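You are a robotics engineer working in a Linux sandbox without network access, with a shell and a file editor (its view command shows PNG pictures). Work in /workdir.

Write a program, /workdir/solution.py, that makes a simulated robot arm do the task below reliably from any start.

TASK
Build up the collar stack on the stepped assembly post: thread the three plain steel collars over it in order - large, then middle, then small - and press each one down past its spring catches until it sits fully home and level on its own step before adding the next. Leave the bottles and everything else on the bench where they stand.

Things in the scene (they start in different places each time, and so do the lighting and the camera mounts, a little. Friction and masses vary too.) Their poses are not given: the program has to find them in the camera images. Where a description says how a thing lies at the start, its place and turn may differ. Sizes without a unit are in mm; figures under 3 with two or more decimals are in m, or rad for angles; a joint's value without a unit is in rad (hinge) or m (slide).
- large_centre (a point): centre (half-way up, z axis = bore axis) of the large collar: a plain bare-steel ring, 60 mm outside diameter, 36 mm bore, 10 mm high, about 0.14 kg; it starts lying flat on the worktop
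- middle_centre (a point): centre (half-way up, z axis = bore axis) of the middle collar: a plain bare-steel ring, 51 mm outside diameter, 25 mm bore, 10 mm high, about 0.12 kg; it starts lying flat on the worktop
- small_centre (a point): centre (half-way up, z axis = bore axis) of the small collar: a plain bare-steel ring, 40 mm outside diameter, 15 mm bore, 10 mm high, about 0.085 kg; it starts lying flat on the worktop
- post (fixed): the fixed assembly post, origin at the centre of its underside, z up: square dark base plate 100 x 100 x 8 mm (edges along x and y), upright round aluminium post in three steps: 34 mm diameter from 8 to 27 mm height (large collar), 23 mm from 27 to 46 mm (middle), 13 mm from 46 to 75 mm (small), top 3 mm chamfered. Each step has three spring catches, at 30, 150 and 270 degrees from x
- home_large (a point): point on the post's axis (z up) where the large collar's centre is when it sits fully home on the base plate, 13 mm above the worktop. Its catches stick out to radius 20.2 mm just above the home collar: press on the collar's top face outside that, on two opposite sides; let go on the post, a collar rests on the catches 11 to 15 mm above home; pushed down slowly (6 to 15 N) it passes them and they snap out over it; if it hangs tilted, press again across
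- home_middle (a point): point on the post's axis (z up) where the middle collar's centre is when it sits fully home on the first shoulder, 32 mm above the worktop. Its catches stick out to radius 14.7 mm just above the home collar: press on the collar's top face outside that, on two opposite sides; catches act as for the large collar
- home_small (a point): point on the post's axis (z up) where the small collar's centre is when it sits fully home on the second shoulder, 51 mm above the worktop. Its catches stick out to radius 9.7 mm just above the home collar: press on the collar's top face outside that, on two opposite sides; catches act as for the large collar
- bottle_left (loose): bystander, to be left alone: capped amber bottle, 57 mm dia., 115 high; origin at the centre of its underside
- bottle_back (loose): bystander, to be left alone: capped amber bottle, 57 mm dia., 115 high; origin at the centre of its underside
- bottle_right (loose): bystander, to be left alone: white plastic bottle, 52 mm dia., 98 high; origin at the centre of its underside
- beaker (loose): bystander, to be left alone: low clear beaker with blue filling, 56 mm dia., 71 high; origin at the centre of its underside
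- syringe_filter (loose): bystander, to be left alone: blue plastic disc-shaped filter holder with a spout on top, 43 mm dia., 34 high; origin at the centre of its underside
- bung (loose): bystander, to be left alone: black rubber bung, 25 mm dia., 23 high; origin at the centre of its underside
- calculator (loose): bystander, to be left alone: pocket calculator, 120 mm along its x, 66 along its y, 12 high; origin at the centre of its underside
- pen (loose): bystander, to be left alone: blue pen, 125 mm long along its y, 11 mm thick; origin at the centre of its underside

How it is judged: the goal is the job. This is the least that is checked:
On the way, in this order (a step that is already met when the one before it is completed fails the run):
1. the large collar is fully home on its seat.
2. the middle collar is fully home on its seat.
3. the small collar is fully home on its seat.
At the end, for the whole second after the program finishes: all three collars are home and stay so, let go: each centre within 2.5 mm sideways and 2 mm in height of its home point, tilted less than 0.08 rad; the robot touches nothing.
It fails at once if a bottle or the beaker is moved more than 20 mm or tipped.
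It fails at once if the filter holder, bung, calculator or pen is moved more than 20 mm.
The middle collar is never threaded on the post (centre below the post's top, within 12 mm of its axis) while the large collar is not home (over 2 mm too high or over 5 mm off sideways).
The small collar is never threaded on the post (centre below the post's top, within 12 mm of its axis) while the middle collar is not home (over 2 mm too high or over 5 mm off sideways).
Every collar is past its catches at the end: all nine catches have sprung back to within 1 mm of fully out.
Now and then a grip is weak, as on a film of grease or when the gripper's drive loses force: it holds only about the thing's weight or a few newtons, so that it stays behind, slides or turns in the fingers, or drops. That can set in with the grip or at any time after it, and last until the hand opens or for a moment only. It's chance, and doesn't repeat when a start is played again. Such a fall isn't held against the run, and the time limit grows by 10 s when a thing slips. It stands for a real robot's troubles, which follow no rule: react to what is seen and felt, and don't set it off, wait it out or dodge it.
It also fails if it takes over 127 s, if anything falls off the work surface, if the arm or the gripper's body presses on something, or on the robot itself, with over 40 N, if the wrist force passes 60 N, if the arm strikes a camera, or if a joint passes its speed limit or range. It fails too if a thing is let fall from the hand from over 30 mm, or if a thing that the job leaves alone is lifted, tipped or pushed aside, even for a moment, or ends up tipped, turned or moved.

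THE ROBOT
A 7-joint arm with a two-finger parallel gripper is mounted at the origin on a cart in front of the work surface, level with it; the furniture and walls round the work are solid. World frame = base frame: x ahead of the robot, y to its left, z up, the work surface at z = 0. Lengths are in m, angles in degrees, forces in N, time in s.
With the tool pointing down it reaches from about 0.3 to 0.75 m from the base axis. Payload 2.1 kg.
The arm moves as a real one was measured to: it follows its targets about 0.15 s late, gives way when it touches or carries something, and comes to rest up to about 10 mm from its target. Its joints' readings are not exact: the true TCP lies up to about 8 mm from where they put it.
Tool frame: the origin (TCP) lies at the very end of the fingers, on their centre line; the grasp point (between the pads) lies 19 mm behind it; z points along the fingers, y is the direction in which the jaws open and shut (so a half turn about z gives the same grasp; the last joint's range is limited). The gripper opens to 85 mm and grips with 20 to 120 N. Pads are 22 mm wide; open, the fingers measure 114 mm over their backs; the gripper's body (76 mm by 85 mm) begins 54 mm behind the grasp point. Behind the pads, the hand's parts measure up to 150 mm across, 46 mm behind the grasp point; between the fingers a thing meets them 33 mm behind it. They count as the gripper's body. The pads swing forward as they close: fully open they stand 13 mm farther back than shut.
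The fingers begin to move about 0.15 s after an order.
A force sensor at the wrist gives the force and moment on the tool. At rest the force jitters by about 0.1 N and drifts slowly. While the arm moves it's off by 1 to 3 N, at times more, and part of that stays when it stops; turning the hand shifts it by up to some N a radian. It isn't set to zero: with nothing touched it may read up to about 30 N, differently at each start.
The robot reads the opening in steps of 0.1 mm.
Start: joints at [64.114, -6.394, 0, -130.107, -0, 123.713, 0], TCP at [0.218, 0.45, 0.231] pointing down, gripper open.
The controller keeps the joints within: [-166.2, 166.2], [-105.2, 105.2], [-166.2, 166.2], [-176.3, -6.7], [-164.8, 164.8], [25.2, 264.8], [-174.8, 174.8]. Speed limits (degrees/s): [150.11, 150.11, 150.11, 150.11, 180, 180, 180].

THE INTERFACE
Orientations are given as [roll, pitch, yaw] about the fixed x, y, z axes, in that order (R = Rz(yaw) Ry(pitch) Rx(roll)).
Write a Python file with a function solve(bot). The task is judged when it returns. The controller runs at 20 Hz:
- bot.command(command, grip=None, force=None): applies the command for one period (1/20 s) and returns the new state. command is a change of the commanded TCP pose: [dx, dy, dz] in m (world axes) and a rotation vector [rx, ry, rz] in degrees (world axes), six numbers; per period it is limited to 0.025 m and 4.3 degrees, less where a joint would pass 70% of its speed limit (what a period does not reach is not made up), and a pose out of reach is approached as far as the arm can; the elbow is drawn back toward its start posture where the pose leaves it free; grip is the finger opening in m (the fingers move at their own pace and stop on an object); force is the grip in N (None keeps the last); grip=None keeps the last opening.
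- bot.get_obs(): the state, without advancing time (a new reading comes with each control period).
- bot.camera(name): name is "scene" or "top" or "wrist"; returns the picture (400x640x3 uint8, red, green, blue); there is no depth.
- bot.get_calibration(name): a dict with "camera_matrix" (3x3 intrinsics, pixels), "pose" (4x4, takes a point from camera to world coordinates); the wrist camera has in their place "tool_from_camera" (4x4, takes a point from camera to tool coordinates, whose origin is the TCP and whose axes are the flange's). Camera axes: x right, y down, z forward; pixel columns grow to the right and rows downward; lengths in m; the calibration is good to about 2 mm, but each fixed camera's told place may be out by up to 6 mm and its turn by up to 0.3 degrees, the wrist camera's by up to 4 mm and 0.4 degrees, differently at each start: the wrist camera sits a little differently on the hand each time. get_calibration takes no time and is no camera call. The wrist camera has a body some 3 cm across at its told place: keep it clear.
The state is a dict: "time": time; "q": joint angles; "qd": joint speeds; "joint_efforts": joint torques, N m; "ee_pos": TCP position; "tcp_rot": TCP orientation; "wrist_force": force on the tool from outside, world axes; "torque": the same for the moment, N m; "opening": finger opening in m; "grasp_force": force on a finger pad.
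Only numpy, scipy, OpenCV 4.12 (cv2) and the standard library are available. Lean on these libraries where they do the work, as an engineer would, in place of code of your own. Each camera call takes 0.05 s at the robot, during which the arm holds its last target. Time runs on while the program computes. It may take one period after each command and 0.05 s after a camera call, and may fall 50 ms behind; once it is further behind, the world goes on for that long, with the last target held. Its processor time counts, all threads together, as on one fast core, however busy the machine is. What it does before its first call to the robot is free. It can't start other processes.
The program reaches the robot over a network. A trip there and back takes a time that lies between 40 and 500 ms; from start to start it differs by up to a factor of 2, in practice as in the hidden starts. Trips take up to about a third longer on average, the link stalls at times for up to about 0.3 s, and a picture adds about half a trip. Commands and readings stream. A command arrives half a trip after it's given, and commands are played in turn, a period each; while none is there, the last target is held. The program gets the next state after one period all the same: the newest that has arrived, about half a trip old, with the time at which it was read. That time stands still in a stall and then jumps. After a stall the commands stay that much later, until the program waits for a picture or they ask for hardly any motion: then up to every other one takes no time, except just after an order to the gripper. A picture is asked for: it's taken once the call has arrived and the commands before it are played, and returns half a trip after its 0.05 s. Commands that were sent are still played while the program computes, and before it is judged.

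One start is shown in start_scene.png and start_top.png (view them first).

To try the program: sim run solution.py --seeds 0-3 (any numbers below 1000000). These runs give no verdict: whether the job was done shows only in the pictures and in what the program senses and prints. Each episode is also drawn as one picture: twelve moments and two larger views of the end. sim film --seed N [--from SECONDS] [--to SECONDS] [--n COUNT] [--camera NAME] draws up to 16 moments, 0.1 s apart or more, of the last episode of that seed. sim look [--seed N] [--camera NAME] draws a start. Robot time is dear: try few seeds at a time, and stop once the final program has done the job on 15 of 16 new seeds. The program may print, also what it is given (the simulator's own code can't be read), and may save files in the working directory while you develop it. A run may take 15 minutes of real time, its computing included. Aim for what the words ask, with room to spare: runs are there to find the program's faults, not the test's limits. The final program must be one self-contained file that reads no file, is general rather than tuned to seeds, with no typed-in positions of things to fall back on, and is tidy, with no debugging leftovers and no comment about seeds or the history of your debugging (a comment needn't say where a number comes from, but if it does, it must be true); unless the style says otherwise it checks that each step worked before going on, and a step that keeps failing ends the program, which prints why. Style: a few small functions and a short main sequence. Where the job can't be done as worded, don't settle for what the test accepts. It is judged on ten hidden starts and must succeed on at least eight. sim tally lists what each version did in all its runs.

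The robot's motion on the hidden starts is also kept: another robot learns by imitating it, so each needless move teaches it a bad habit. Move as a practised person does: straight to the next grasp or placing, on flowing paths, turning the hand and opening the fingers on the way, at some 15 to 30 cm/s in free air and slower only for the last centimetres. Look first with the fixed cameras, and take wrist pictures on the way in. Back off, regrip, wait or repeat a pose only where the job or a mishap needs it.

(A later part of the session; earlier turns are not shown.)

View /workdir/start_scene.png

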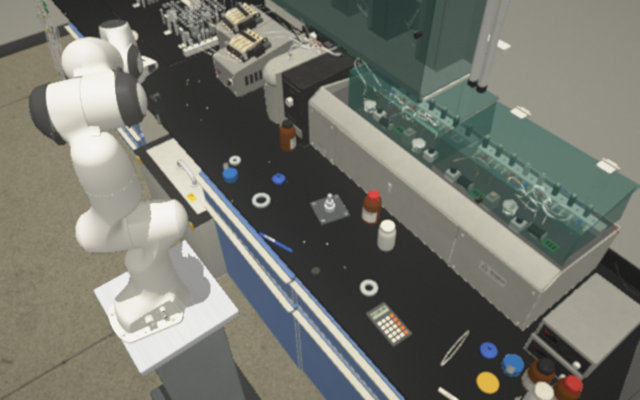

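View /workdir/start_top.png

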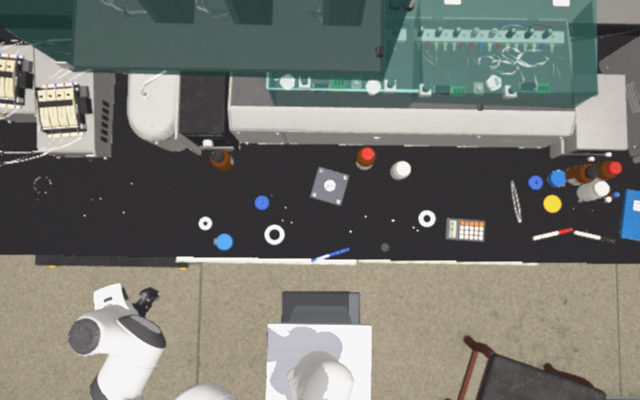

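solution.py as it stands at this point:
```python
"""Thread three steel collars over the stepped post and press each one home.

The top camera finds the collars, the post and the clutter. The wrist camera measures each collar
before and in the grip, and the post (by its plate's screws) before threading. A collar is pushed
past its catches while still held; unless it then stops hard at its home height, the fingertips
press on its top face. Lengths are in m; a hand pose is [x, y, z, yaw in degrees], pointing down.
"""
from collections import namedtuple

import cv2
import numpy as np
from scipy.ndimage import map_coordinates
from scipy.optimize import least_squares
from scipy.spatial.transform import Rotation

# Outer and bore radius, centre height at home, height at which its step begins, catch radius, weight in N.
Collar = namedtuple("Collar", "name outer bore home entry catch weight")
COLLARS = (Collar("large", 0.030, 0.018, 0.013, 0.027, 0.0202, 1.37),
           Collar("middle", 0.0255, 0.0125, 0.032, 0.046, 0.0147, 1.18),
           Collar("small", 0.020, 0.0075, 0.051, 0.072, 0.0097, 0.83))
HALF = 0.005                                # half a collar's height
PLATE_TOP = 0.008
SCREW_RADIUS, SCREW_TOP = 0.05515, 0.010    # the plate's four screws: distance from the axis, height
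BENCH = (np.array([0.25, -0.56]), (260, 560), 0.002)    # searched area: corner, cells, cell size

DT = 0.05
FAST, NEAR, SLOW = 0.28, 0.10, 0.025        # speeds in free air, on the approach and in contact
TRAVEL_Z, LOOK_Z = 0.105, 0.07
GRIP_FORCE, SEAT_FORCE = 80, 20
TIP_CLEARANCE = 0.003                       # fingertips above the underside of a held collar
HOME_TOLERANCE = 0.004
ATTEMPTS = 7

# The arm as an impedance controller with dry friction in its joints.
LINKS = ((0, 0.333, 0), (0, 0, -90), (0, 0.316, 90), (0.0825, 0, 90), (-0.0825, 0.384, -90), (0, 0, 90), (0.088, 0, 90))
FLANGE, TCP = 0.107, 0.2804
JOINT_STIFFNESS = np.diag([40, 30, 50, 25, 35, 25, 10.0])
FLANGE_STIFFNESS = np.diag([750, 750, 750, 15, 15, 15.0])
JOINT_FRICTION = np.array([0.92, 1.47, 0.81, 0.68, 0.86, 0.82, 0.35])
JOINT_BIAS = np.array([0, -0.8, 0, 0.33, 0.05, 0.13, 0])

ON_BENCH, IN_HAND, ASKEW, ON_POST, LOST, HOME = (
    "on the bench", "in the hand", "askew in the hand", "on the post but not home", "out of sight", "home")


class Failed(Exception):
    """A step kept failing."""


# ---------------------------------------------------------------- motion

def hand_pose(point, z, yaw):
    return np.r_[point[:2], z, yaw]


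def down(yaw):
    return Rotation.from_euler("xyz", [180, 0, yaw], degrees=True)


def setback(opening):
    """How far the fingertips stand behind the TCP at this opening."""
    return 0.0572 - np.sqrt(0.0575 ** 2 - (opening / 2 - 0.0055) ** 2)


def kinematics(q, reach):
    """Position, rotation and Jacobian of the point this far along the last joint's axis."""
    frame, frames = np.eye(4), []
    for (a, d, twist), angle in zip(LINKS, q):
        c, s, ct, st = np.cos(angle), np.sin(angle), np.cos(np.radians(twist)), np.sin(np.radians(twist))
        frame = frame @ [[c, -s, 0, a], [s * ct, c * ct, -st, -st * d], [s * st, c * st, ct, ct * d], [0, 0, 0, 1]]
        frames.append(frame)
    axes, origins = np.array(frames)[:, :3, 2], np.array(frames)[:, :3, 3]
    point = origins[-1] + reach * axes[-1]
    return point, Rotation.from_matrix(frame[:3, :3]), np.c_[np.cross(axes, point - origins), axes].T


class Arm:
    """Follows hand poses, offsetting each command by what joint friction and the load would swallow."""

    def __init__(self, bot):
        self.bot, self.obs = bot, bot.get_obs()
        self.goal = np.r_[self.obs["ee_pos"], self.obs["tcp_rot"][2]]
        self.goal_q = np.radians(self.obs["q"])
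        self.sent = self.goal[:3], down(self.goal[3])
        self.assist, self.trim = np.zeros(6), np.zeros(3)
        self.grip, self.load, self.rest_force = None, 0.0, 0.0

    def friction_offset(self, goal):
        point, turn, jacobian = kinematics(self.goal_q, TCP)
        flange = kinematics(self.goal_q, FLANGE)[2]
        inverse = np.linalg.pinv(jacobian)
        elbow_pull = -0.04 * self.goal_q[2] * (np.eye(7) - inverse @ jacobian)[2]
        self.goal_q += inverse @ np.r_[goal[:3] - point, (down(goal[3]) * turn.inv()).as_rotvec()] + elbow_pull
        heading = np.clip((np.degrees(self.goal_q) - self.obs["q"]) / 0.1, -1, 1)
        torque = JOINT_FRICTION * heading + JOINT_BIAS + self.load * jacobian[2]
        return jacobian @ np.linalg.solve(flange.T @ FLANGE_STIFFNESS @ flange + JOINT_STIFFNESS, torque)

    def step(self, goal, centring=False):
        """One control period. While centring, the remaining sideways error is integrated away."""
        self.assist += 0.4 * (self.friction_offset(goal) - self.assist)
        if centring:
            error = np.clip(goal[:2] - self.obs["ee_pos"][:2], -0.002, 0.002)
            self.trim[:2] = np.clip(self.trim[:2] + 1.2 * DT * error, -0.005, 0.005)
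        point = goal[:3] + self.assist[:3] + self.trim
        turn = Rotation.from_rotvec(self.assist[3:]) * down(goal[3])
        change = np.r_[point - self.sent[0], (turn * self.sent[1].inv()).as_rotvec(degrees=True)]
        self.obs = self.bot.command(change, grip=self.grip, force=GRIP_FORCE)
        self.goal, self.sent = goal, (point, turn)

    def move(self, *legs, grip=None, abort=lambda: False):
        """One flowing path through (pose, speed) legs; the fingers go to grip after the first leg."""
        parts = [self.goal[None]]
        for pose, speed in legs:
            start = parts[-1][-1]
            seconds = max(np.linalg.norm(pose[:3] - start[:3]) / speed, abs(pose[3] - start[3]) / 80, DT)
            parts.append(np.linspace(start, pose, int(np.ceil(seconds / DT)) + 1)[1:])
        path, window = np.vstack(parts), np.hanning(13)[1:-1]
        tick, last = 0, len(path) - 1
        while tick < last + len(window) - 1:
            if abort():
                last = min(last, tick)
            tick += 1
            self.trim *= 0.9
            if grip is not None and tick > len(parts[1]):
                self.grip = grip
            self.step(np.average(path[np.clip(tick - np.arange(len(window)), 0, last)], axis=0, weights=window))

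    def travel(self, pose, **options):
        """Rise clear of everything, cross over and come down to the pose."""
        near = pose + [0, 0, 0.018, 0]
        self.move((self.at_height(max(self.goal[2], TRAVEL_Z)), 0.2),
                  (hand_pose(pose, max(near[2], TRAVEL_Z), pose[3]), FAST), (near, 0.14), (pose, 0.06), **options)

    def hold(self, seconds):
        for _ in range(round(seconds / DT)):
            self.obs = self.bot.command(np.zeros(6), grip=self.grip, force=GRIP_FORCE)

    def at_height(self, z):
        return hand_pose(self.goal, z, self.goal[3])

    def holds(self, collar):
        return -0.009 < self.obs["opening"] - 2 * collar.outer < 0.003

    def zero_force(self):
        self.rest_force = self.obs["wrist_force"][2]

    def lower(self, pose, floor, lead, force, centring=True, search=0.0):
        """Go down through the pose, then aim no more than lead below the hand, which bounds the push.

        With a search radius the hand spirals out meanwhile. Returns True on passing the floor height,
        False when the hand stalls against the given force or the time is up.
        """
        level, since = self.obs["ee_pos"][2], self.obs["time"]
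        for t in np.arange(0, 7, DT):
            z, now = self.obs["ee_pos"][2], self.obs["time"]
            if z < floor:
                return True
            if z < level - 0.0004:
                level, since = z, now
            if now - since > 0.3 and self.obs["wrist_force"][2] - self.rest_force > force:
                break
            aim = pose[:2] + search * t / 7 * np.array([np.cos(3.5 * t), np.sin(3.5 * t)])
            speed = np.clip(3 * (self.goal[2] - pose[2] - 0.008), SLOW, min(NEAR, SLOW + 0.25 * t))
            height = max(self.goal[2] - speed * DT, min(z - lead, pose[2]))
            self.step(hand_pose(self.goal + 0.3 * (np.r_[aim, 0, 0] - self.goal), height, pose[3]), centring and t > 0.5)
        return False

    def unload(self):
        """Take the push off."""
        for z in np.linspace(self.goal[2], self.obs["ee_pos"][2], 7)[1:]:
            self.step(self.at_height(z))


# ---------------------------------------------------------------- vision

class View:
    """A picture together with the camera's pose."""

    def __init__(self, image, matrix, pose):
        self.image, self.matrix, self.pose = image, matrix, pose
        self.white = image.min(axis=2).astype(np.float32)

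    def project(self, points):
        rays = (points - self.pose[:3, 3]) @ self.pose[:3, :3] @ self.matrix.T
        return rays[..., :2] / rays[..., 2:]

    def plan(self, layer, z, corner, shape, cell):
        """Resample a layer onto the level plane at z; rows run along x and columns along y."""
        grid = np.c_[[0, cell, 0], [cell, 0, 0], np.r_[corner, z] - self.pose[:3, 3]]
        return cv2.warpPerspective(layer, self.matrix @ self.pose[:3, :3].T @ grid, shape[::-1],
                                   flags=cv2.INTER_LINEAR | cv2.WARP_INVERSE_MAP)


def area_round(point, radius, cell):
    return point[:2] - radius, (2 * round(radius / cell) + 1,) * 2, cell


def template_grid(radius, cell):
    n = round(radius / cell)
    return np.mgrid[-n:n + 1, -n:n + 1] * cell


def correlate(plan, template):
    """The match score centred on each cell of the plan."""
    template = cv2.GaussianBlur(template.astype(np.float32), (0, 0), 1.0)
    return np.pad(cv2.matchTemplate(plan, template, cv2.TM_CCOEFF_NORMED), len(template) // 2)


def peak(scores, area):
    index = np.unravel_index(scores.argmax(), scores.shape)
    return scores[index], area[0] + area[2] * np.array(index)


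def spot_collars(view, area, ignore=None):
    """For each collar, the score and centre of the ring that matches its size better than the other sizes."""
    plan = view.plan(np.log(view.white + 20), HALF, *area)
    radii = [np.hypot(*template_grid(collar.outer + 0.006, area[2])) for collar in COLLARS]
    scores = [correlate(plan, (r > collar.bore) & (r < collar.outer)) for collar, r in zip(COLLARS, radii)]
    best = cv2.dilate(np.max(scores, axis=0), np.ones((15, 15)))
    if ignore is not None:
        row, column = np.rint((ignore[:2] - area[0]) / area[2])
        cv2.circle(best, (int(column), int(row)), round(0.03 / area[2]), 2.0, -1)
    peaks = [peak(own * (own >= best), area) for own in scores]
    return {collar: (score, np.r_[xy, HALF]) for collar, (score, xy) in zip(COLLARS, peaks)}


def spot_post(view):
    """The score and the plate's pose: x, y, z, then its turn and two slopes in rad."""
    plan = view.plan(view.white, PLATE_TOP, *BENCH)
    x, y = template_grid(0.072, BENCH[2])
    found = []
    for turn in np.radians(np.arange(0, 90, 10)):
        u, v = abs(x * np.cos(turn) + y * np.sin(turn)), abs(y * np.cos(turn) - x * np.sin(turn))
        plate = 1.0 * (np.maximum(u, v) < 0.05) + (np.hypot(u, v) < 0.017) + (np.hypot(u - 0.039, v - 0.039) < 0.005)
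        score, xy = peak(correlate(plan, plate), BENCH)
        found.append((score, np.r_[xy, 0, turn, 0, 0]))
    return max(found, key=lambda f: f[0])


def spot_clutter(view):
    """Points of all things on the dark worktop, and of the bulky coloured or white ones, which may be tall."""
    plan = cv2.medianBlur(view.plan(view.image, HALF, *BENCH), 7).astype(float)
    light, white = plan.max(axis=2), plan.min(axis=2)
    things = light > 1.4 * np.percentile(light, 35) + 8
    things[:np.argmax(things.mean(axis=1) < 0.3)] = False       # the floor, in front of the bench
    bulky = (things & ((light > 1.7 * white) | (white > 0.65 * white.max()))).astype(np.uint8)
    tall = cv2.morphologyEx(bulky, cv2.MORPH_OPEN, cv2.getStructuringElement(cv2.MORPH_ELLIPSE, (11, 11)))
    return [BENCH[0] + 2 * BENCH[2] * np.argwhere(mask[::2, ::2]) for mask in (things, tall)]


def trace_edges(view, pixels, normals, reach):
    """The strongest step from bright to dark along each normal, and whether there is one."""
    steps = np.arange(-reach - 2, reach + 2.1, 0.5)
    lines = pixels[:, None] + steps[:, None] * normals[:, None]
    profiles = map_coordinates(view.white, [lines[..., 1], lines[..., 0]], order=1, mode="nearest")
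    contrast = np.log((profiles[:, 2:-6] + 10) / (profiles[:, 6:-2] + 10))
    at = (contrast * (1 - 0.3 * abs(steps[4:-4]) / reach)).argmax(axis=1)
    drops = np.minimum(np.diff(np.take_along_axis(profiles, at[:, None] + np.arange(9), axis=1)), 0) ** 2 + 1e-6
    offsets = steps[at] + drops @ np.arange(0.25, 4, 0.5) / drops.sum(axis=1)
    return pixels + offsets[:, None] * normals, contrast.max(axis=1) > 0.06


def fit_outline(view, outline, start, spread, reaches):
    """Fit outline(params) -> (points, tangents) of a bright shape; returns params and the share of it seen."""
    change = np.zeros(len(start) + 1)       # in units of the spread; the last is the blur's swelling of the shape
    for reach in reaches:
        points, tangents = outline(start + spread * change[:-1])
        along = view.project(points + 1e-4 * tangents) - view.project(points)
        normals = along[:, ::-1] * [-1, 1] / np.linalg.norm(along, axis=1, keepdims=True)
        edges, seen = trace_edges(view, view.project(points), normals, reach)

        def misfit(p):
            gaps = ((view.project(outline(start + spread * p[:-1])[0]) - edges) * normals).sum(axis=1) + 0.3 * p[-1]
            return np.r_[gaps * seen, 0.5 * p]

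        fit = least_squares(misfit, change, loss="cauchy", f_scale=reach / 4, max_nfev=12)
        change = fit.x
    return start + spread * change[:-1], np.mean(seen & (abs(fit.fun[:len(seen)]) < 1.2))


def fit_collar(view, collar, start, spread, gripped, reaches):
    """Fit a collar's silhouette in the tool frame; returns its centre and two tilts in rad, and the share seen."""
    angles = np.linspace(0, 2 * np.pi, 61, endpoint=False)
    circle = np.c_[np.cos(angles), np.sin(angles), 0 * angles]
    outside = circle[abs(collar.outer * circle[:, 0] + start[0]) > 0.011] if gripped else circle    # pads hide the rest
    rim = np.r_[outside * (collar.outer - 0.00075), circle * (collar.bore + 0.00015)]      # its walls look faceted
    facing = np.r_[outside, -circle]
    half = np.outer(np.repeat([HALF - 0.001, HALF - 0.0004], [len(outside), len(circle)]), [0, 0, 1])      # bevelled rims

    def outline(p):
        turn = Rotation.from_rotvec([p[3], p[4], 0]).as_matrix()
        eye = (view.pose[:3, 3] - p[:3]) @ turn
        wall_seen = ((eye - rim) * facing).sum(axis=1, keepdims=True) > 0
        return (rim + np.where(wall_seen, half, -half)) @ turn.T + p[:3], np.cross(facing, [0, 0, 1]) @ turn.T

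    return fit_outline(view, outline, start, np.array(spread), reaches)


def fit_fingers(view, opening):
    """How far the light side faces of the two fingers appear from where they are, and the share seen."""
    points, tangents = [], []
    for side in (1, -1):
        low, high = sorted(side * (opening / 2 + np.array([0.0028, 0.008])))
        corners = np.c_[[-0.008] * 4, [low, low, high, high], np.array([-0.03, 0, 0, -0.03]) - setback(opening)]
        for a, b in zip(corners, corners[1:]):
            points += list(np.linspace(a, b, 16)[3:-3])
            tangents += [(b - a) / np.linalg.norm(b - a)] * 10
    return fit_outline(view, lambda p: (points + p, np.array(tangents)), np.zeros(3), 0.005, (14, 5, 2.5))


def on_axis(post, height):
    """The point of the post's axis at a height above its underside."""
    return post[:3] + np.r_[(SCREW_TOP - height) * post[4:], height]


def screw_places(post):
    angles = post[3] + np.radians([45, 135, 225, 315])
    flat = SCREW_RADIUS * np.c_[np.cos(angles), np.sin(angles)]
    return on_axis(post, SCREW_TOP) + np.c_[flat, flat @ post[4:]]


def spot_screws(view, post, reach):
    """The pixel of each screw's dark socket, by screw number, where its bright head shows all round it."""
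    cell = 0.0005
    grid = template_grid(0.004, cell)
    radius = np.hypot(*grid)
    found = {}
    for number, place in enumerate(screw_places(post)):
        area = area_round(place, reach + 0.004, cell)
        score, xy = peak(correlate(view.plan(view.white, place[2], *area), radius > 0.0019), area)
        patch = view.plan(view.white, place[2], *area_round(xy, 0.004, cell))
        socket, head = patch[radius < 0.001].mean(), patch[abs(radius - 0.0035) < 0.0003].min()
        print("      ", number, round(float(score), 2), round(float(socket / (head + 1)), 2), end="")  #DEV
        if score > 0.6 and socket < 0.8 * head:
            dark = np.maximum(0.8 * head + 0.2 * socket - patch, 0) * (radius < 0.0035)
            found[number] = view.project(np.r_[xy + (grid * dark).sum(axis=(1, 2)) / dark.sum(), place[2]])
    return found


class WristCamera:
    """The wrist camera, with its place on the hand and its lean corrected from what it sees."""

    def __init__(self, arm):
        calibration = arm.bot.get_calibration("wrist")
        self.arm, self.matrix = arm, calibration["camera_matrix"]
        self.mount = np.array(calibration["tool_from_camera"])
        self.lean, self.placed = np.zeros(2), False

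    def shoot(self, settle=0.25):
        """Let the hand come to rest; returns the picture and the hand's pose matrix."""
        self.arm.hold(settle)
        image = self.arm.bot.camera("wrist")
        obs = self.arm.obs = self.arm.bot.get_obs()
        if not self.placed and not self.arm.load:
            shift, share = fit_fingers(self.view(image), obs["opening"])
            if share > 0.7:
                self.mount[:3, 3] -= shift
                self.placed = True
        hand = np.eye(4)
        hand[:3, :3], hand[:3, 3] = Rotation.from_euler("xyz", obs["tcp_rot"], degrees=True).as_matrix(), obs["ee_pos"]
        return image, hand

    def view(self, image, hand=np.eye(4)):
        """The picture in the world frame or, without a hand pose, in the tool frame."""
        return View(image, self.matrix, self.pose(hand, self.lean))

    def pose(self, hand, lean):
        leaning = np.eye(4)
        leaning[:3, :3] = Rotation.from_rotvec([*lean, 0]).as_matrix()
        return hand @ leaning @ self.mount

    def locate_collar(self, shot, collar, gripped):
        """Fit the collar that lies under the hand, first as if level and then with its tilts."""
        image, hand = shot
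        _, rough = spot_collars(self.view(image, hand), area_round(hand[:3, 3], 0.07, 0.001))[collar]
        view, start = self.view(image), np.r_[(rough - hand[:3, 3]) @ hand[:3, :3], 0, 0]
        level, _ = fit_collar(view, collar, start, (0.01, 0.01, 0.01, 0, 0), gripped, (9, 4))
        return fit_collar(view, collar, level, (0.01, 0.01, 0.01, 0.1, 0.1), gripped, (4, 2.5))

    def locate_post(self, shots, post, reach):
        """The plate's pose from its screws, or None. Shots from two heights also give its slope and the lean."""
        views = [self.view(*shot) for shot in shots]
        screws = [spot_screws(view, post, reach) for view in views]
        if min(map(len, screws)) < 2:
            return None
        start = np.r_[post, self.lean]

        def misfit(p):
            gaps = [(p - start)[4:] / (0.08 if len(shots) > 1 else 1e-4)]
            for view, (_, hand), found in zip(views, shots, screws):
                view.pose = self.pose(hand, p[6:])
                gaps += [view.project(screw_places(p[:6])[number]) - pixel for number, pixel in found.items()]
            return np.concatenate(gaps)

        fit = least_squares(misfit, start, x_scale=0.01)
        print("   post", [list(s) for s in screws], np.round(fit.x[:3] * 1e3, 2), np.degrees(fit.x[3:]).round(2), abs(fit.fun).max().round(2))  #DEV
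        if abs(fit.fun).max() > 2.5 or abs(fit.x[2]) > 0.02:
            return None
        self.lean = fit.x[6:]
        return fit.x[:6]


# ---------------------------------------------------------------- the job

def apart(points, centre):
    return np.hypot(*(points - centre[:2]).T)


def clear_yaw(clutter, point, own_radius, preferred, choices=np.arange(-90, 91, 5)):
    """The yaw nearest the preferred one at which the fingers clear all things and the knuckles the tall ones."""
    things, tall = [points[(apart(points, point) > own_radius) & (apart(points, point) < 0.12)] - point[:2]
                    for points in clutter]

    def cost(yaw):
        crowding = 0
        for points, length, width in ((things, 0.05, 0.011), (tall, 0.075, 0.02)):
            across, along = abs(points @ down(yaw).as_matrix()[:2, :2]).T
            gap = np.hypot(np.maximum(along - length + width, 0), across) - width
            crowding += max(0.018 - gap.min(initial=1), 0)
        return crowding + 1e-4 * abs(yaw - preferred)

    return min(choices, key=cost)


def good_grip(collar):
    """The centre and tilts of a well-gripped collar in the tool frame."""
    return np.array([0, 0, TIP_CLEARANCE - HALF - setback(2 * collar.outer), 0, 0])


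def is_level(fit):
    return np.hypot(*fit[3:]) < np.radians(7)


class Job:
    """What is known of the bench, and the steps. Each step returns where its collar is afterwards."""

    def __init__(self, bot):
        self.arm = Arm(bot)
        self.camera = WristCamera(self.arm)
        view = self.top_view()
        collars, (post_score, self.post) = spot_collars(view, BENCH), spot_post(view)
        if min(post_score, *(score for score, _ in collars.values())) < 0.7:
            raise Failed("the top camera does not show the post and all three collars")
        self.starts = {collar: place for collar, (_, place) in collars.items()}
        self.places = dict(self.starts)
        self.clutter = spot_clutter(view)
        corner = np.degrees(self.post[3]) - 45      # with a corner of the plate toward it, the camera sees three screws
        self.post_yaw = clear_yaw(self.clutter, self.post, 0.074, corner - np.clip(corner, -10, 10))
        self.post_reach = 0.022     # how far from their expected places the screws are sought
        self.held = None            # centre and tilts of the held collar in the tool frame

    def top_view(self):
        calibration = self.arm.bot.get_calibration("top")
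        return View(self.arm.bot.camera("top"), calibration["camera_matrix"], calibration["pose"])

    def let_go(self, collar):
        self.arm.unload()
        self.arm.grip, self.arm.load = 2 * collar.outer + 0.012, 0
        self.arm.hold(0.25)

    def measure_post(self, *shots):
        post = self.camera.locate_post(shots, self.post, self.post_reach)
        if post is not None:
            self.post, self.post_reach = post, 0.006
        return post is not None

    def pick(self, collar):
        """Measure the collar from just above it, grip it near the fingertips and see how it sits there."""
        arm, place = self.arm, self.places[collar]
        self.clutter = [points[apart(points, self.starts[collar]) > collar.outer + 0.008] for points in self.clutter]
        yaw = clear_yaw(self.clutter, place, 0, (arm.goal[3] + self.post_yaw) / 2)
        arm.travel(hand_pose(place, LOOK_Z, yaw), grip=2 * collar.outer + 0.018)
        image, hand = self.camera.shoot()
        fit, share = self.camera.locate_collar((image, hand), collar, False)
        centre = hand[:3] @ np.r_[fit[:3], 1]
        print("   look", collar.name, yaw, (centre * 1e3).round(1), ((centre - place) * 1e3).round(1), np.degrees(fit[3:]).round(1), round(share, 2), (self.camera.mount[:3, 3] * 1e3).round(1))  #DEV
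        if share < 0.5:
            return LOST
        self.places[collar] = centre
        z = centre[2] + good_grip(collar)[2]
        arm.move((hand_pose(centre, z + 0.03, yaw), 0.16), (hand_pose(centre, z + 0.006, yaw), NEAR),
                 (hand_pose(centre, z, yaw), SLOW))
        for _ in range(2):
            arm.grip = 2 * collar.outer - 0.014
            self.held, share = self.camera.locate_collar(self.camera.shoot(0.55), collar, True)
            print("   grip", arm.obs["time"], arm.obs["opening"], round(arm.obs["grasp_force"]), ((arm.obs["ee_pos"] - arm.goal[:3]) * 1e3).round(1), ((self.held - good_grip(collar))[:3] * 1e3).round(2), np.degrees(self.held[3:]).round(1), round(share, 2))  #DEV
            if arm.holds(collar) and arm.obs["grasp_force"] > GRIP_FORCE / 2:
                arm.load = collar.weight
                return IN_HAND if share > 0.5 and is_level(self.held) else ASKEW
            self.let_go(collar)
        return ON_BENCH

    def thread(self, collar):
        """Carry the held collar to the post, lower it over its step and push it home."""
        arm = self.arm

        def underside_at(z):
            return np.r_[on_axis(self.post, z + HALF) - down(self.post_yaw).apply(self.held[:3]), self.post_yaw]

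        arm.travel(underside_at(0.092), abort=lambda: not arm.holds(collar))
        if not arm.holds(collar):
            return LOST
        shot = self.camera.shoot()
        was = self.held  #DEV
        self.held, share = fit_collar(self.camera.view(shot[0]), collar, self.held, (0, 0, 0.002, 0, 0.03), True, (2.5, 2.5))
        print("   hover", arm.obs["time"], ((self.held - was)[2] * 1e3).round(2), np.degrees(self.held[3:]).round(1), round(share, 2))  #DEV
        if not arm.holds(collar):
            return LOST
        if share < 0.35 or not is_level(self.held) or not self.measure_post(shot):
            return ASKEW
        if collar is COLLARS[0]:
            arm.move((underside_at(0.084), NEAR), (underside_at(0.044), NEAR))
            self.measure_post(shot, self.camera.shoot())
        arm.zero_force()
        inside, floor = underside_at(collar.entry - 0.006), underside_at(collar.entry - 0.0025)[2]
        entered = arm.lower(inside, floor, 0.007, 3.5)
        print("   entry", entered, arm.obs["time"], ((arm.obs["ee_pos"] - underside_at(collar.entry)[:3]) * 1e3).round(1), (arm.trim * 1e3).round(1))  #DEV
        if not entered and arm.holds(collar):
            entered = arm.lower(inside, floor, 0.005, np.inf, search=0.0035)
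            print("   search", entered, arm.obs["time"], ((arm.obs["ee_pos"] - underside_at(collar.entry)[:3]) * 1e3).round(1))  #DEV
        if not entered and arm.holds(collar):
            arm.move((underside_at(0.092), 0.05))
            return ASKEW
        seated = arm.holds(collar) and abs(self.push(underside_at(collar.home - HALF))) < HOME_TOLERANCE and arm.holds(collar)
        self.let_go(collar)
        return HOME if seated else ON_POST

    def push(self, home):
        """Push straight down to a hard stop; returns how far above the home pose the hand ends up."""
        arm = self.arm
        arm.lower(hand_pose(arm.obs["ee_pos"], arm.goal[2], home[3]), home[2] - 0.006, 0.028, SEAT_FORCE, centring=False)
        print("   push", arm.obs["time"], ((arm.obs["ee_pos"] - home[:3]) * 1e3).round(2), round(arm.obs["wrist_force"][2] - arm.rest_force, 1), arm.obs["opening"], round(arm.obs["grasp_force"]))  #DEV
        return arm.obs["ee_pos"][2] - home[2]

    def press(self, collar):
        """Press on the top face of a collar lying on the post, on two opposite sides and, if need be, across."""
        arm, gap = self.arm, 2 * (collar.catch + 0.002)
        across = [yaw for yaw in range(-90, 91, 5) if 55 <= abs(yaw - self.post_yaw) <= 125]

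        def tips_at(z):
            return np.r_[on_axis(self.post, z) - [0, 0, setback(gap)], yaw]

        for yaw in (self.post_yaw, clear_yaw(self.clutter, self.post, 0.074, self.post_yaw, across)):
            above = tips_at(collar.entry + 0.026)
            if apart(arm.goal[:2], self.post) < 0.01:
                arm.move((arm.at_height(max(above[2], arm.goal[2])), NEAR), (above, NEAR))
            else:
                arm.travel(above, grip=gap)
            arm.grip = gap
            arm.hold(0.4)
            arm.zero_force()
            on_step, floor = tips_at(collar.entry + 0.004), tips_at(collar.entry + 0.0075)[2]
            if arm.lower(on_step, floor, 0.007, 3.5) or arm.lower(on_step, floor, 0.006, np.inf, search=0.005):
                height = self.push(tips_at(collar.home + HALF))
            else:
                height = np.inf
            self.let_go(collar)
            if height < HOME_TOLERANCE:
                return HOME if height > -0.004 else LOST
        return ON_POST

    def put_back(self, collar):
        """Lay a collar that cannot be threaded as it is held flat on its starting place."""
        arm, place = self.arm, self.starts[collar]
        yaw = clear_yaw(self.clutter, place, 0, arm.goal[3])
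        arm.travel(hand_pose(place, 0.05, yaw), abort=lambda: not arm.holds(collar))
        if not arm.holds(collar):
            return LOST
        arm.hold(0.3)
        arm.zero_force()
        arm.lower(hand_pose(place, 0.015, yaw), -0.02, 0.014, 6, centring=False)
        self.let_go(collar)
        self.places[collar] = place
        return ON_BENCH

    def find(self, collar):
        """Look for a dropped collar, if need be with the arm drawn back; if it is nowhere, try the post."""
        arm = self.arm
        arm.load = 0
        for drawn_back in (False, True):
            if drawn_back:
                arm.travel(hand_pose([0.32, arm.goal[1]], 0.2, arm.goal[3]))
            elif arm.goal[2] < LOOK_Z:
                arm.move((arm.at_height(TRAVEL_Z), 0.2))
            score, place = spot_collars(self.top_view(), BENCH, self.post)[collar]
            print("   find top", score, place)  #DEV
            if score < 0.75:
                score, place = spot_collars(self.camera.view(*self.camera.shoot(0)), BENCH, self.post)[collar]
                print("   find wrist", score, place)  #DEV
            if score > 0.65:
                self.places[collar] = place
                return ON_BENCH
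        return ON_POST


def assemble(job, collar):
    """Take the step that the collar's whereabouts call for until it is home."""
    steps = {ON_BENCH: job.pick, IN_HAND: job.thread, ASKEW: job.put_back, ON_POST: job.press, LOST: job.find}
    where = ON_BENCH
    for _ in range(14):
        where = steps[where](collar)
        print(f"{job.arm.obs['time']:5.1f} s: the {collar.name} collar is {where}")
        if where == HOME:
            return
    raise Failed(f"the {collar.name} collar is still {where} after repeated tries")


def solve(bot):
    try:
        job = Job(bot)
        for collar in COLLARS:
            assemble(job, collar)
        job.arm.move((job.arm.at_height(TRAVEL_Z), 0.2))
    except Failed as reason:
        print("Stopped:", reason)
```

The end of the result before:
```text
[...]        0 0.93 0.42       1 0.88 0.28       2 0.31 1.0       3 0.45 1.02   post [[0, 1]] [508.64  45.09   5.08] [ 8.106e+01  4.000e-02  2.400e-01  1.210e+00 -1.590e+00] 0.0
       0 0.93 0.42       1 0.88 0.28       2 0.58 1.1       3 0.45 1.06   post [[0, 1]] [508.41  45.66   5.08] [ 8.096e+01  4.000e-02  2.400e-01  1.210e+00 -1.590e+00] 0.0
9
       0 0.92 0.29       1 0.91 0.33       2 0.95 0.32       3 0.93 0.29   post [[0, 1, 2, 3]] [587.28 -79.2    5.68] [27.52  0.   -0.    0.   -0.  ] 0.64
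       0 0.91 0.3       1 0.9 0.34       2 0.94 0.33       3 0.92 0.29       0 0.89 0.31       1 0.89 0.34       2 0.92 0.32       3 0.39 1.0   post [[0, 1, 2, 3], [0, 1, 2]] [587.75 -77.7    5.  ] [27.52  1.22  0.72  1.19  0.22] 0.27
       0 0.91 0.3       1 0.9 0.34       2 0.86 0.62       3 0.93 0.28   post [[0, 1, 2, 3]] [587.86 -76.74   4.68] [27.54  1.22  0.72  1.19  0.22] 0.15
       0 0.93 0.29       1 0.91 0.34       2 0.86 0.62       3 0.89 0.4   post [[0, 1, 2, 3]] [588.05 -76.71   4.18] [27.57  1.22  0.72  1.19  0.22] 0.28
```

```bash
cd /workdir; python3 - <<'E'
s=open('/workdir/solution.py').read()
def R(a,b):
    global s
    assert s.count(a)==1,a
    s=s.replace(a,b)
R('''        print("      ", number, round(float(score), 2), round(float(socket / (head + 1)), 2), end="")  #DEV
''','')
R('score > 0.6 and socket','score > 0.7 and socket')
R('TIP_CLEARANCE = 0.003 ','TIP_CLEARANCE = 0.0035')
R('''HOME_TOLERANCE = 0.004
ATTEMPTS = 7
''','''SLIPPED, STUCK = -0.001, 0.0018             # a push that ends below or above these heights is not home
ATTEMPTS = 4
''')
R('''    things[:np.argmax(things.mean(axis=1) < 0.3)] = False       # the floor, in front of the bench
    bulky = (things & ((light > 1.7 * white) | (white > 0.65 * white.max()))).astype(np.uint8)
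    tall = cv2.morphologyEx(bulky, cv2.MORPH_OPEN, cv2.getStructuringElement(cv2.MORPH_ELLIPSE, (11, 11)))
    return [BENCH[0] + 2 * BENCH[2] * np.argwhere(mask[::2, ::2]) for mask in (things, tall)]
''','''    disc = cv2.getStructuringElement(cv2.MORPH_ELLIPSE, (11, 11))
    coloured = cv2.morphologyEx(np.uint8(light > 1.5 * white + 5), cv2.MORPH_CLOSE, disc)
    tall = cv2.morphologyEx(coloured | np.uint8(white > 0.65 * white.max()), cv2.MORPH_OPEN, disc)
    front = np.argmax(things.mean(axis=1) < 0.3)        # the rows before it show the floor
    return [BENCH[0] + BENCH[2] * (2 * np.argwhere(mask[front::2, ::2]) + [front, 0]) for mask in (things, tall)]
''')
R('''def is_level(fit):
    return np.hypot(*fit[3:]) < np.radians(7)
''','''def tilt(fit):
    return np.degrees(np.hypot(*fit[3:]))
''')
R('share > 0.5 and is_level(self.held)','share > 0.5 and tilt(self.held) < 8')
R('''        if not arm.holds(collar):
            return LOST
        if share < 0.35 or not is_level(self.held) or not self.measure_post(shot):
''','''        measured = self.measure_post(shot)
        if not arm.holds(collar):
            return LOST
        if share < 0.35 or tilt(self.held) > 8 or not measured:
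''')
R('(underside_at(0.044), NEAR))','(underside_at(0.054), 0.12), (underside_at(0.044), 0.05))')
R('(underside_at(0.084), NEAR)','(underside_at(0.084), 0.12)')
R('''        seated = arm.holds(collar) and abs(self.push(underside_at(collar.home - HALF))) < HOME_TOLERANCE and arm.holds(collar)
        self.let_go(collar)
        return HOME if seated else ON_POST
''','''        height = self.push(underside_at(collar.home - HALF)) if arm.holds(collar) else np.inf
        seated = SLIPPED < height < STUCK and arm.holds(collar) and tilt(self.held) < 4.5
        self.let_go(collar)
        return HOME if seated else ON_POST
''')
R('''            if apart(arm.goal[:2], self.post) < 0.01:
                arm.move((arm.at_height(max(above[2], arm.goal[2])), NEAR), (above, NEAR))
            else:
                arm.travel(above, grip=gap)
            arm.grip = gap
            arm.hold(0.4)
''','''            if arm.goal[2] < above[2]:
                arm.move((arm.at_height(above[2]), NEAR))
            arm.grip = gap
            if apart(arm.goal[:2], above) < 0.015 and yaw == arm.goal[3]:
                arm.move((above, NEAR))
            else:
                arm.travel(above)
            arm.hold(0.3)
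''')
R('yaw == arm.goal[3]','abs(yaw - arm.goal[3]) < 1')
R('height < HOME_TOLERANCE','height < STUCK - 0.0005')
R('''        arm.load = 0
        for drawn_back in (False, True):
''','''        dropped_over_post = arm.load and apart(arm.goal[:2], self.post) < 0.02
        arm.load = 0
        for drawn_back in (False,) if dropped_over_post else (False, True):
''')
a=s.index('    where = ON_BENCH\n');b=s.index('def solve')
s=s[:a]+'''    where, tries = ON_BENCH, Counter()
    while where != HOME:
        tries[where] += 1
        if tries[where] > ATTEMPTS:
            raise Failed(f"the {collar.name} collar is {where} again after {ATTEMPTS} tries")
        where = steps[where](collar)
        print(f"{job.arm.obs['time']:5.1f} s: the {collar.name} collar is {where}")


'''+s[b:]
R('import namedtuple','import Counter, namedtuple')
open('/workdir/solution.py','w').write(s)
E
cat solution.py logger.py > dev.py; sim run dev.py --seeds 6-13 | grep -v -e 'in the hand$' -e drawn -e printed | tee run6.txt
```

```text
seed 6: ran (44.39 s, 0.08 s of it while the program computed)
  peaks (forces smoothed over 0.04 s; joint_speed as a share of its limit): {'wrist_N': 28.97, 'joint_speed': 0.25}
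       look large 45 [454.2 204.5  10.3] [4.2 4.5 5.3] [-0.9  1.3] 1.0 [ -81.4  -23.7 -139.6]
       grip 6.0583 0.055195 85 [1.8 1.6 1.4] [-0.84 -0.82  1.73] [-1.   0.8] 0.98
       hover 9.2333 0.07 [-1.   1.3] 0.83
       post [[0, 1, 2]] [547.75 -40.98   4.76] [80.96  0.   -0.    0.   -0.  ] 0.42
       post [[0, 1, 2], [0, 1, 2]] [547.27 -40.52   4.49] [80.83  0.27 -0.22  0.45 -0.24] 0.1
       entry True 12.5833 [-0.9 -0.  -3.5] [0.6 0.2 0. ]
       push 14.325 [0.02 0.72 0.49] 20.7 0.055195 87
     14.8 s: the large collar is home
       look middle 25 [ 477.4 -240.    10.9] [3.4 2.  5.9] [-0.5  1. ] 0.99 [ -81.4  -23.7 -139.6]
       grip 20.4833 0.046151000000000005 83 [2.3 0.7 1.5] [-0.81 -0.83  2.09] [-0.7  0.6] 0.94
       hover 23.5167 0.06 [-0.7  0.7] 0.67
       post [[0, 1, 2]] [547.25 -42.01   4.61] [80.96  0.27 -0.22  0.45 -0.24] 0.21
       entry True 25.2583 [-0.4  0.1 -2.6] [ 1.5 -1.6  0. ]
       push 27.2667 [0.22 1.28 0.15] 27.5 0.046151000000000005 86
     27.8 s: the middle collar is home
       look small 25 [558.8 421.3  13.1] [4.8 3.3 8.1] [-0.2  2.4] 0.98 [ -81.4  -23.7 -139.6]
       grip 34.0333 0.034979 80 [ 0.7 -0.3  1.2] [ 0.08 -0.7   2.13] [-0.5  2.2] 0.91
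       hover 38.0333 -0.01 [-0.5  2. ] 0.71
       post [[0, 1, 2]] [547.16 -40.96   4.63] [80.96  0.27 -0.22  0.45 -0.24] 0.12
       entry True 39.4083 [-0.2  0.2 -3. ] [ 1.2 -0.5  0. ]
       push 41.3833 [ 0.15 -0.48  0.59] 20.8 0.034979 83
     42.0 s: the small collar is home
    log 10
seed 7: ran (44.76 s, 0.07 s of it while the program computed)
  peaks (forces smoothed over 0.04 s; joint_speed as a share of its limit): {'wrist_N': 28.48, 'joint_speed': 0.29}
       look large 40 [ 526.7 -287.1   10.1] [ 0.7 -3.1  5.1] [-1.1  0.6] 1.0 [ -81.6  -26.2 -141.9]
       grip 7.6417 0.055594000000000005 85 [4.3 1.7 0.9] [-2.74 -1.02 -0.1 ] [-1.  -0.2] 0.96
       hover 11.125 0.05 [-1.  -0.2] 0.81
       post [[0, 1, 2, 3]] [553.13  46.56   5.77] [70.74  0.   -0.    0.   -0.  ] 0.41
       post [[0, 1, 2, 3], [0, 1, 2]] [552.42  47.83   5.08] [70.72  0.19  0.64  1.11 -0.4 ] 0.24
       entry True 14.425 [-0.8  0.9 -3.3] [ 0.7 -1.   0. ]
       push 16.075 [0.18 0.75 0.11] 20.1 0.055594000000000005 87
     16.6 s: the large collar is home
       look middle 15 [406.6 238.   10.2] [2.6 4.  5.2] [0.4 1.5] 1.0 [ -81.6  -26.2 -141.9]
       grip 22.275 0.046417 83 [1.7 0.4 1. ] [-0.72 -0.76  1.57] [0.7 1.6] 0.94
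       hover 25.3333 0.09 [0.7 1.9] 0.76
       post [[0, 1, 2]] [552.34  48.66   5.06] [70.7   0.19  0.64  1.11 -0.4 ] 0.03
       entry True 27.0417 [-0.1 -0.3 -3.1] [1.5 0.7 0. ]
       push 28.9417 [ 0.36 -0.21 -0.12] 26.4 0.046417 85
     29.5 s: the middle collar is home
       look small 15 [516.3 352.   12. ] [4.3 2.  7. ] [0.3 2.9] 0.98 [ -81.6  -26.2 -141.9]
       grip 35.15 0.03458 80 [1.3 0.1 1.3] [-0.43 -0.84  1.88] [0.3 2.3] 0.9
       hover 38.475 -0.05 [0.3 2.2] 0.75
       post [[0, 1, 2]] [552.19  48.35   5.16] [70.7   0.19  0.64  1.11 -0.4 ] 0.04
       entry True 39.7833 [-0.   0.1 -2.9] [1.  0.1 0. ]
       push 41.675 [0.32 0.13 0.26] 20.1 0.03458 83
     42.0 s: the small collar is home
    log 11
seed 8: ran (44.37 s, 0.07 s of it while the program computed)
  peaks (forces smoothed over 0.04 s; joint_speed as a share of its limit): {'wrist_N': 31.42, 'joint_speed': 0.24}
       look large 25 [419.3 129.8   9.7] [5.3 3.8 4.7] [-0.4  1.4] 1.0 [ -82.2  -26.6 -141.6]
       grip 6.1083 0.055328 86 [2.2 1.2 1.3] [-0.7  -1.01  1.94] [-0.4  1.1] 0.98
       hover 8.8583 0.0 [-0.4  1.4] 0.84
       post [[0, 1, 2, 3]] [478.95  -3.96   4.41] [19.04  0.   -0.    0.   -0.  ] 0.39
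       post [[0, 1, 2, 3], [0, 1, 2]] [478.47  -2.75   3.56] [19.04  0.53  0.65  0.82 -0.73] 0.18
       entry True 12.1417 [-0.8  0.4 -2.8] [ 0.5 -0.   0. ]
       push 13.8333 [0.4  0.85 0.53] 20.4 0.055328 88
     14.4 s: the large collar is home
       look middle -15 [ 475.4 -302.8   10.4] [5.4 1.2 5.4] [-0.4  1. ] 1.0 [ -82.2  -26.6 -141.6]
       grip 20.2167 0.046417 83 [2.8 0.7 1.5] [-0.21 -1.02  1.57] [-0.1  0.4] 0.94
       hover 23.575 0.09 [-0.1  1. ] 0.75
       post [[0, 1, 2, 3]] [479.37  -2.87   4.34] [19.15  0.53  0.65  0.82 -0.73] 0.14
       entry True 25.275 [-0.7  0.4 -3.9] [ 1.3 -0.3  0. ]
       push 26.95 [-0.36  0.41 -0.12] 21.0 0.046417 85
     27.5 s: the middle collar is home
       look small -15 [537.  317.9  11.4] [7.  3.9 6.4] [0.9 2.2] 0.99 [ -82.2  -26.6 -141.6]
       grip 33.2083 0.038836 3 [ 0.6 -0.2  0.4] [-1.27 -1.04  0.47] [0.6 1.4] 0.92
       grip 34.8667 0.035511 80 [ 0.7 -2.2  0.1] [-1.67 -1.03  0.32] [1.  1.1] 0.92
       hover 38.2 -0.15 [1.  1.1] 0.71
       post [[0, 1, 2]] [479.24  -2.72   4.52] [19.05  0.53  0.65  0.82 -0.73] 0.04
       entry True 39.4667 [-0.4  0.2 -2.8] [ 1.  -0.2  0. ]
       push 41.3167 [-0.41 -0.12  0.58] 20.8 0.035511 83
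     41.9 s: the small collar is home
    log 12
seed 9: ran (43.68 s, 0.07 s of it while the program computed)
  peaks (forces smoothed over 0.04 s; joint_speed as a share of its limit): {'wrist_N': 27.97, 'joint_speed': 0.32}
       look large 50 [539.  311.5  11.6] [-5.  -0.5  6.6] [-1.2  0.9] 1.0 [ -81.4  -23.4 -141.8]
       grip 6.15 0.054929000000000006 85 [2.  0.5 1.9] [ 0.71 -0.87  2.18] [-0.7  0.6] 0.97
       hover 9.575 -0.02 [-0.7  1.4] 0.76
       post [[0, 1, 2, 3]] [578.32  -3.3    5.06] [14.6  0.  -0.  -0.  -0. ] 0.19
       post [[0, 1, 2, 3], [0, 1, 2]] [578.35  -3.63   4.91] [14.69  0.32 -0.34 -0.22  0.07] 0.17
       entry True 12.875 [ 0.1  0.1 -3.2] [ 0.9 -1.7  0. ]
       push 14.6583 [0.6  0.89 0.57] 21.0 0.054929000000000006 88
     15.3 s: the large collar is home
       look middle -40 [441.1 230.8  11.1] [-2.9 -1.2  6.1] [-0.4  1.8] 1.0 [ -81.4  -23.4 -141.8]
       grip 21.125 0.046018 83 [0.9 0.9 1.4] [-0.77 -0.79  1.9 ] [0.1 1.6] 0.98
       hover 24.3083 0.15 [0.1 2.2] 0.68
       post [[0, 1, 2, 3]] [578.64  -4.41   5.34] [14.77  0.32 -0.34 -0.22  0.07] 0.1
       entry True 26.0583 [-0.4  0.4 -3.2] [1.8 0.3 0. ]
       push 27.875 [0.14 1.18 0.54] 21.0 0.046018 85
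     28.4 s: the middle collar is home
       look small -15 [ 432.1 -215.7   11.4] [-1.9 -3.7  6.4] [-1.5  1.6] 0.93 [ -81.4  -23.4 -141.8]
       grip 34.0167 0.03458 80 [2.  0.4 0.9] [-0.89 -1.06  1.14] [-1.   1.7] 0.96
       hover 37.3167 0.1 [-1.   2.5] 0.55
       post [[0, 1, 2, 3]] [578.67  -5.97   5.59] [14.73  0.32 -0.34 -0.22  0.07] 0.27
       entry True 38.675 [-1.   1.  -3.5] [ 0.9 -0.9  0. ]
       push 40.6833 [-0.99  1.37  1.  ] 20.1 0.03458 83
     41.2 s: the small collar is home
    log 13
seed 10: ran (44.73 s, 0.05 s of it while the program computed)
  peaks (forces smoothed over 0.04 s; joint_speed as a share of its limit): {'wrist_N': 29.14, 'joint_speed': 0.2}
       look large 40 [479.9 157.9  10.8] [ 3.9 -2.1  5.8] [-1.3  0.8] 1.0 [ -83.9  -27.6 -144.5]
       grip 6.4167 0.055062 85 [2.  1.7 1.4] [-0.83 -0.91  2.06] [-1.2  0.8] 0.97
       hover 9.65 -0.08 [-1.2  0.8] 0.8
       post [[0, 1, 2, 3]] [525.47 -91.88   5.2 ] [65.38  0.   -0.    0.   -0.  ] 0.43
       post [[0, 1, 2, 3], [0, 1, 2]] [525.41 -91.33   4.76] [ 6.533e+01  4.600e-01 -3.200e-01  3.900e-01 -2.000e-02] 0.11
       entry True 13.1417 [-0.9  0.  -3.3] [ 0.1 -1.7  0. ]
       push 15.0167 [-0.03 -0.27  0.46] 20.0 0.055062 87
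     15.6 s: the large collar is home
       look middle 15 [ 547.8 -276.1   11.8] [ 5.8 -6.1  6.8] [-1.2  0.7] 1.0 [ -83.9  -27.6 -144.5]
       grip 21.0417 0.046018 83 [2.5 1.2 1.7] [-1.2  -0.92  2.41] [-1.4  0.7] 0.93
       hover 23.9833 -0.06 [-1.4  0.8] 0.68
       post [[0, 1, 2, 3]] [525.91 -92.77   4.69] [ 6.524e+01  4.600e-01 -3.200e-01  3.900e-01 -2.000e-02] 0.43
       entry True 25.75 [-0.3  0.8 -2.6] [ 1.2 -2.3  0. ]
       push 27.5667 [-0.77  0.41  0.34] 20.6 0.046018 85
     27.9 s: the middle collar is home
       look small 55 [517.4 325.1  11. ] [ 5.4 -2.9  6. ] [-1.5  3.2] 0.99 [ -83.9  -27.6 -144.5]
       grip 34.525 0.035245 80 [ 3.6 -2.   0.8] [ 0.52 -0.91  0.18] [-0.2  2.1] 0.9
       hover 38.3667 -0.02 [-0.2  2.4] 0.72
       post [[0, 1, 2]] [525.36 -91.32   4.76] [ 6.523e+01  4.600e-01 -3.200e-01  3.900e-01 -2.000e-02] 0.04
       entry True 39.7167 [-0.7  0.3 -3.1] [ 0.5 -0.6  0. ]
       push 41.6417 [ 0.11 -0.13  0.68] 20.2 0.035245 82
     42.2 s: the small collar is home
    log 14
seed 11: ran (53.28 s, 0.07 s of it while the program computed)
  peaks (forces smoothed over 0.04 s; joint_speed as a share of its limit): {'wrist_N': 29.57, 'joint_speed': 0.33}
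       look large 35 [ 469.7 -372.6    9.1] [ 9.7 -2.6  4.1] [-1.1 -0. ] 0.99 [ -84.7  -24.  -144. ]
       grip 8.0333 0.05586 85 [5.2 1.4 0.2] [-3.15 -1.12 -1.7 ] [-0.7 -0.9] 0.97
       hover 11.4167 0.1 [-0.7 -0.1] 0.63
       post [[0, 1, 2]] [543.86 -88.     5.26] [57.04  0.   -0.    0.   -0.  ] 0.27
       post [[0, 1, 2], [0, 1, 2]] [543.51 -86.9    4.75] [56.98  0.08  0.54  0.91 -0.33] 0.2
       entry True 14.6667 [-0.4  0.2 -2.6] [ 0.4 -0.1  0. ]
       push 16.5583 [ 0.98 -0.47 -1.01] 21.2 0.055727000000000006 93
     17.1 s: the large collar is on the post but not home
       push 22.325 [ 0.64 -0.38 -0.71] 28.1 0.044422 14
     23.0 s: the large collar is home
       look middle 5 [477.5 339.   11.5] [13.5  3.   6.5] [1.1 1.4] 1.0 [ -84.7  -24.  -144. ]
       grip 29.1917 0.046284000000000006 83 [1.5 0.4 0.9] [-1.22 -0.93  1.18] [0.7 1.2] 0.94
       hover 33.0333 0.02 [0.7 1.2] 0.69
       post [[0, 1, 2]] [543.48 -85.56   4.65] [56.96  0.08  0.54  0.91 -0.33] 0.05
       entry True 34.9417 [-0.4 -1.5 -3.4] [ 1.8 -0.5  0. ]
       push 36.75 [ 0.3  -1.88  1.03] 20.8 0.046284000000000006 85
     37.3 s: the middle collar is home
       look small -10 [438.5 217.9  10.8] [14.5  3.9  5.8] [0.4 2.1] 0.96 [ -84.7  -24.  -144. ]
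       grip 43.2333 0.034979 80 [1.8 0.  0.7] [-1.31 -0.92  1.28] [0.9 2. ] 0.91
       hover 46.6917 -0.04 [0.9 2.2] 0.67
       post [[0, 1, 2]] [543.43 -85.86   4.72] [56.95  0.08  0.54  0.91 -0.33] 0.03
       entry True 48.0333 [-0.6  0.  -3.3] [ 0.6 -0.5  0. ]
       push 50.2333 [-0.05 -0.43  0.6 ] 25.7 0.034979 83
     50.7 s: the small collar is home
    log 16
seed 12: ran (40.75 s, 0.07 s of it while the program computed)
  peaks (forces smoothed over 0.04 s; joint_speed as a share of its limit): {'wrist_N': 27.54, 'joint_speed': 0.3}
       look large 25 [583.7 409.5  12.3] [ 3.7 -2.5  7.3] [-0.9  1.6] 1.0 [ -79.8  -25.3 -140. ]
       grip 5.725 0.055062 85 [ 2.  -0.6  2.2] [ 0.24 -0.74  2.53] [-0.5  1.3] 0.94
       hover 9.275 0.1 [-0.5  1.7] 0.83
       post [[0, 1, 2, 3]] [592.61  -5.59   5.77] [19.82  0.   -0.    0.   -0.  ] 0.34
       post [[0, 1, 2, 3], [0, 1, 2]] [592.14  -5.87   4.89] [19.98  0.19 -0.7  -0.24 -0.48] 0.3
       entry True 12.2417 [-0.9  1.1 -3. ] [ 0.8 -0.5  0. ]
       push 13.8 [0.58 1.19 0.15] 20.5 0.055062 87
     14.3 s: the large collar is home
       look middle -30 [ 486.4 -290.3   11. ] [ 4.4 -8.3  6. ] [-1.3  1.1] 1.0 [ -79.8  -25.3 -140. ]
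       grip 19.8083 0.046018 83 [2.4 0.8 1.8] [ 0.63 -0.82  2.24] [-1.2  0.9] 0.94
       hover 22.9667 0.2 [-1.2  1.4] 0.7
       post [[0, 1, 2, 3]] [592.11  -7.15   5.24] [19.94  0.19 -0.7  -0.24 -0.48] 0.1
       entry True 24.5583 [ 0.2  0.9 -2.6] [ 1.5 -0.2  0. ]
       push 26.075 [0.74 2.37 0.1 ] 20.1 0.046018 85
     26.6 s: the middle collar is home
       look small -15 [492.8 128.4  10.9] [ 4.8 -3.6  5.9] [-1.2  1.8] 0.97 [ -79.8  -25.3 -140. ]
       grip 31.65 0.034846 80 [ 1.6 -0.2  0.9] [-0.57 -0.76  1.55] [-0.9  1.7] 0.87
       hover 34.425 0.18 [-0.9  2. ] 0.7
       post [[0, 1, 2]] [591.99  -6.92   5.09] [19.95  0.19 -0.7  -0.24 -0.48] 0.04
       entry True 35.6917 [-0.6 -0.2 -3.3] [0.7 0.3 0. ]
       push 37.8 [-0.09  0.5   0.2 ] 22.6 0.034846 83
     38.3 s: the small collar is home
    log 15
seed 13: ran (53.0 s, 0.23 s of it while the program computed)
  peaks (forces smoothed over 0.04 s; joint_speed as a share of its limit): {'wrist_N': 29.7, 'joint_speed': 0.3}
       look large 10 [586.9 337.4  11.7] [-1.1 -0.6  6.7] [-0.6  1.9] 1.0 [ -81.4  -23.1 -141.1]
       grip 6.5583 0.056791 28 [-6.9  2.7  1.6] [ 6.48 -0.93  2.2 ] [-0.9  1.9] 0.96
       grip 8.2833 0.058254 2 [-6.7  2.3  0.8] [10.8  -0.74  1.89] [-0.5  1.7] 0.95
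      8.9 s: the large collar is on the bench
       look large -15 [591.6 341.7  12.3] [4.7 4.4 0.7] [-0.   1.3] 1.0 [ -81.4  -23.1 -141.1]
       grip 14.25 0.055062 85 [1.  1.4 1.7] [-0.05 -0.77  2.12] [-0.   1.3] 0.97
       hover 18.0333 0.03 [-0.   1.5] 0.79
       post [[0, 1, 2, 3]] [508.06 -31.74   5.72] [ 3.33  0.   -0.   -0.   -0.  ] 0.28
       post [[0, 1, 2, 3], [0, 1, 2]] [505.89 -30.37   4.7 ] [ 3.47 -0.77  0.88  0.01 -2.05] 0.45
       entry True 21.4833 [-1.   0.5 -3.2] [ 0.4 -1.1  0. ]
       push 23.3417 [ 1.45 -0.01  0.13] 20.2 0.055062 87
     23.9 s: the large collar is home
       look middle -35 [460.3 203.4  10.6] [ 0.3 -0.6  5.6] [ 0.3 -0.2] 0.98 [ -81.4  -23.1 -141.1]
       grip 29.85 0.046151000000000005 83 [ 1.6 -0.3  1.2] [ 0.45 -0.76  1.61] [ 0.3 -0.8] 0.93
       hover 33.1 0.13 [ 0.3 -0.4] 0.75
       post [[0, 1, 2, 3]] [504.62 -30.08   4.47] [ 3.46 -0.77  0.88  0.01 -2.05] 0.12
       entry True 34.875 [ 0.2  0.2 -2.6] [ 1.7 -0.2  0. ]
       push 36.575 [2.15 0.17 0.32] 21.4 0.046151000000000005 85
     37.2 s: the middle collar is home
       look small -35 [ 464.3 -318.5   11.5] [-1.7 -2.5  6.5] [-1.2  0.1] 0.98 [ -81.4  -23.1 -141.1]
       grip 43.025 0.034846 80 [1.6 0.2 1.2] [ 2.24 -0.9   2.08] [-0.7  0.1] 0.87
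       hover 46.4333 -0.14 [-0.7  0.1] 0.66
       post [[0, 1, 2]] [504.56 -30.92   4.56] [ 3.45 -0.77  0.88  0.01 -2.05] 0.09
       entry True 47.9083 [-0.4  0.6 -3.4] [ 1.4 -0.6  0. ]
       push 49.8667 [ 1.65 -0.16  0.47] 20.3 0.034846 83
     50.3 s: the small collar is home
    log 17
8 run
```

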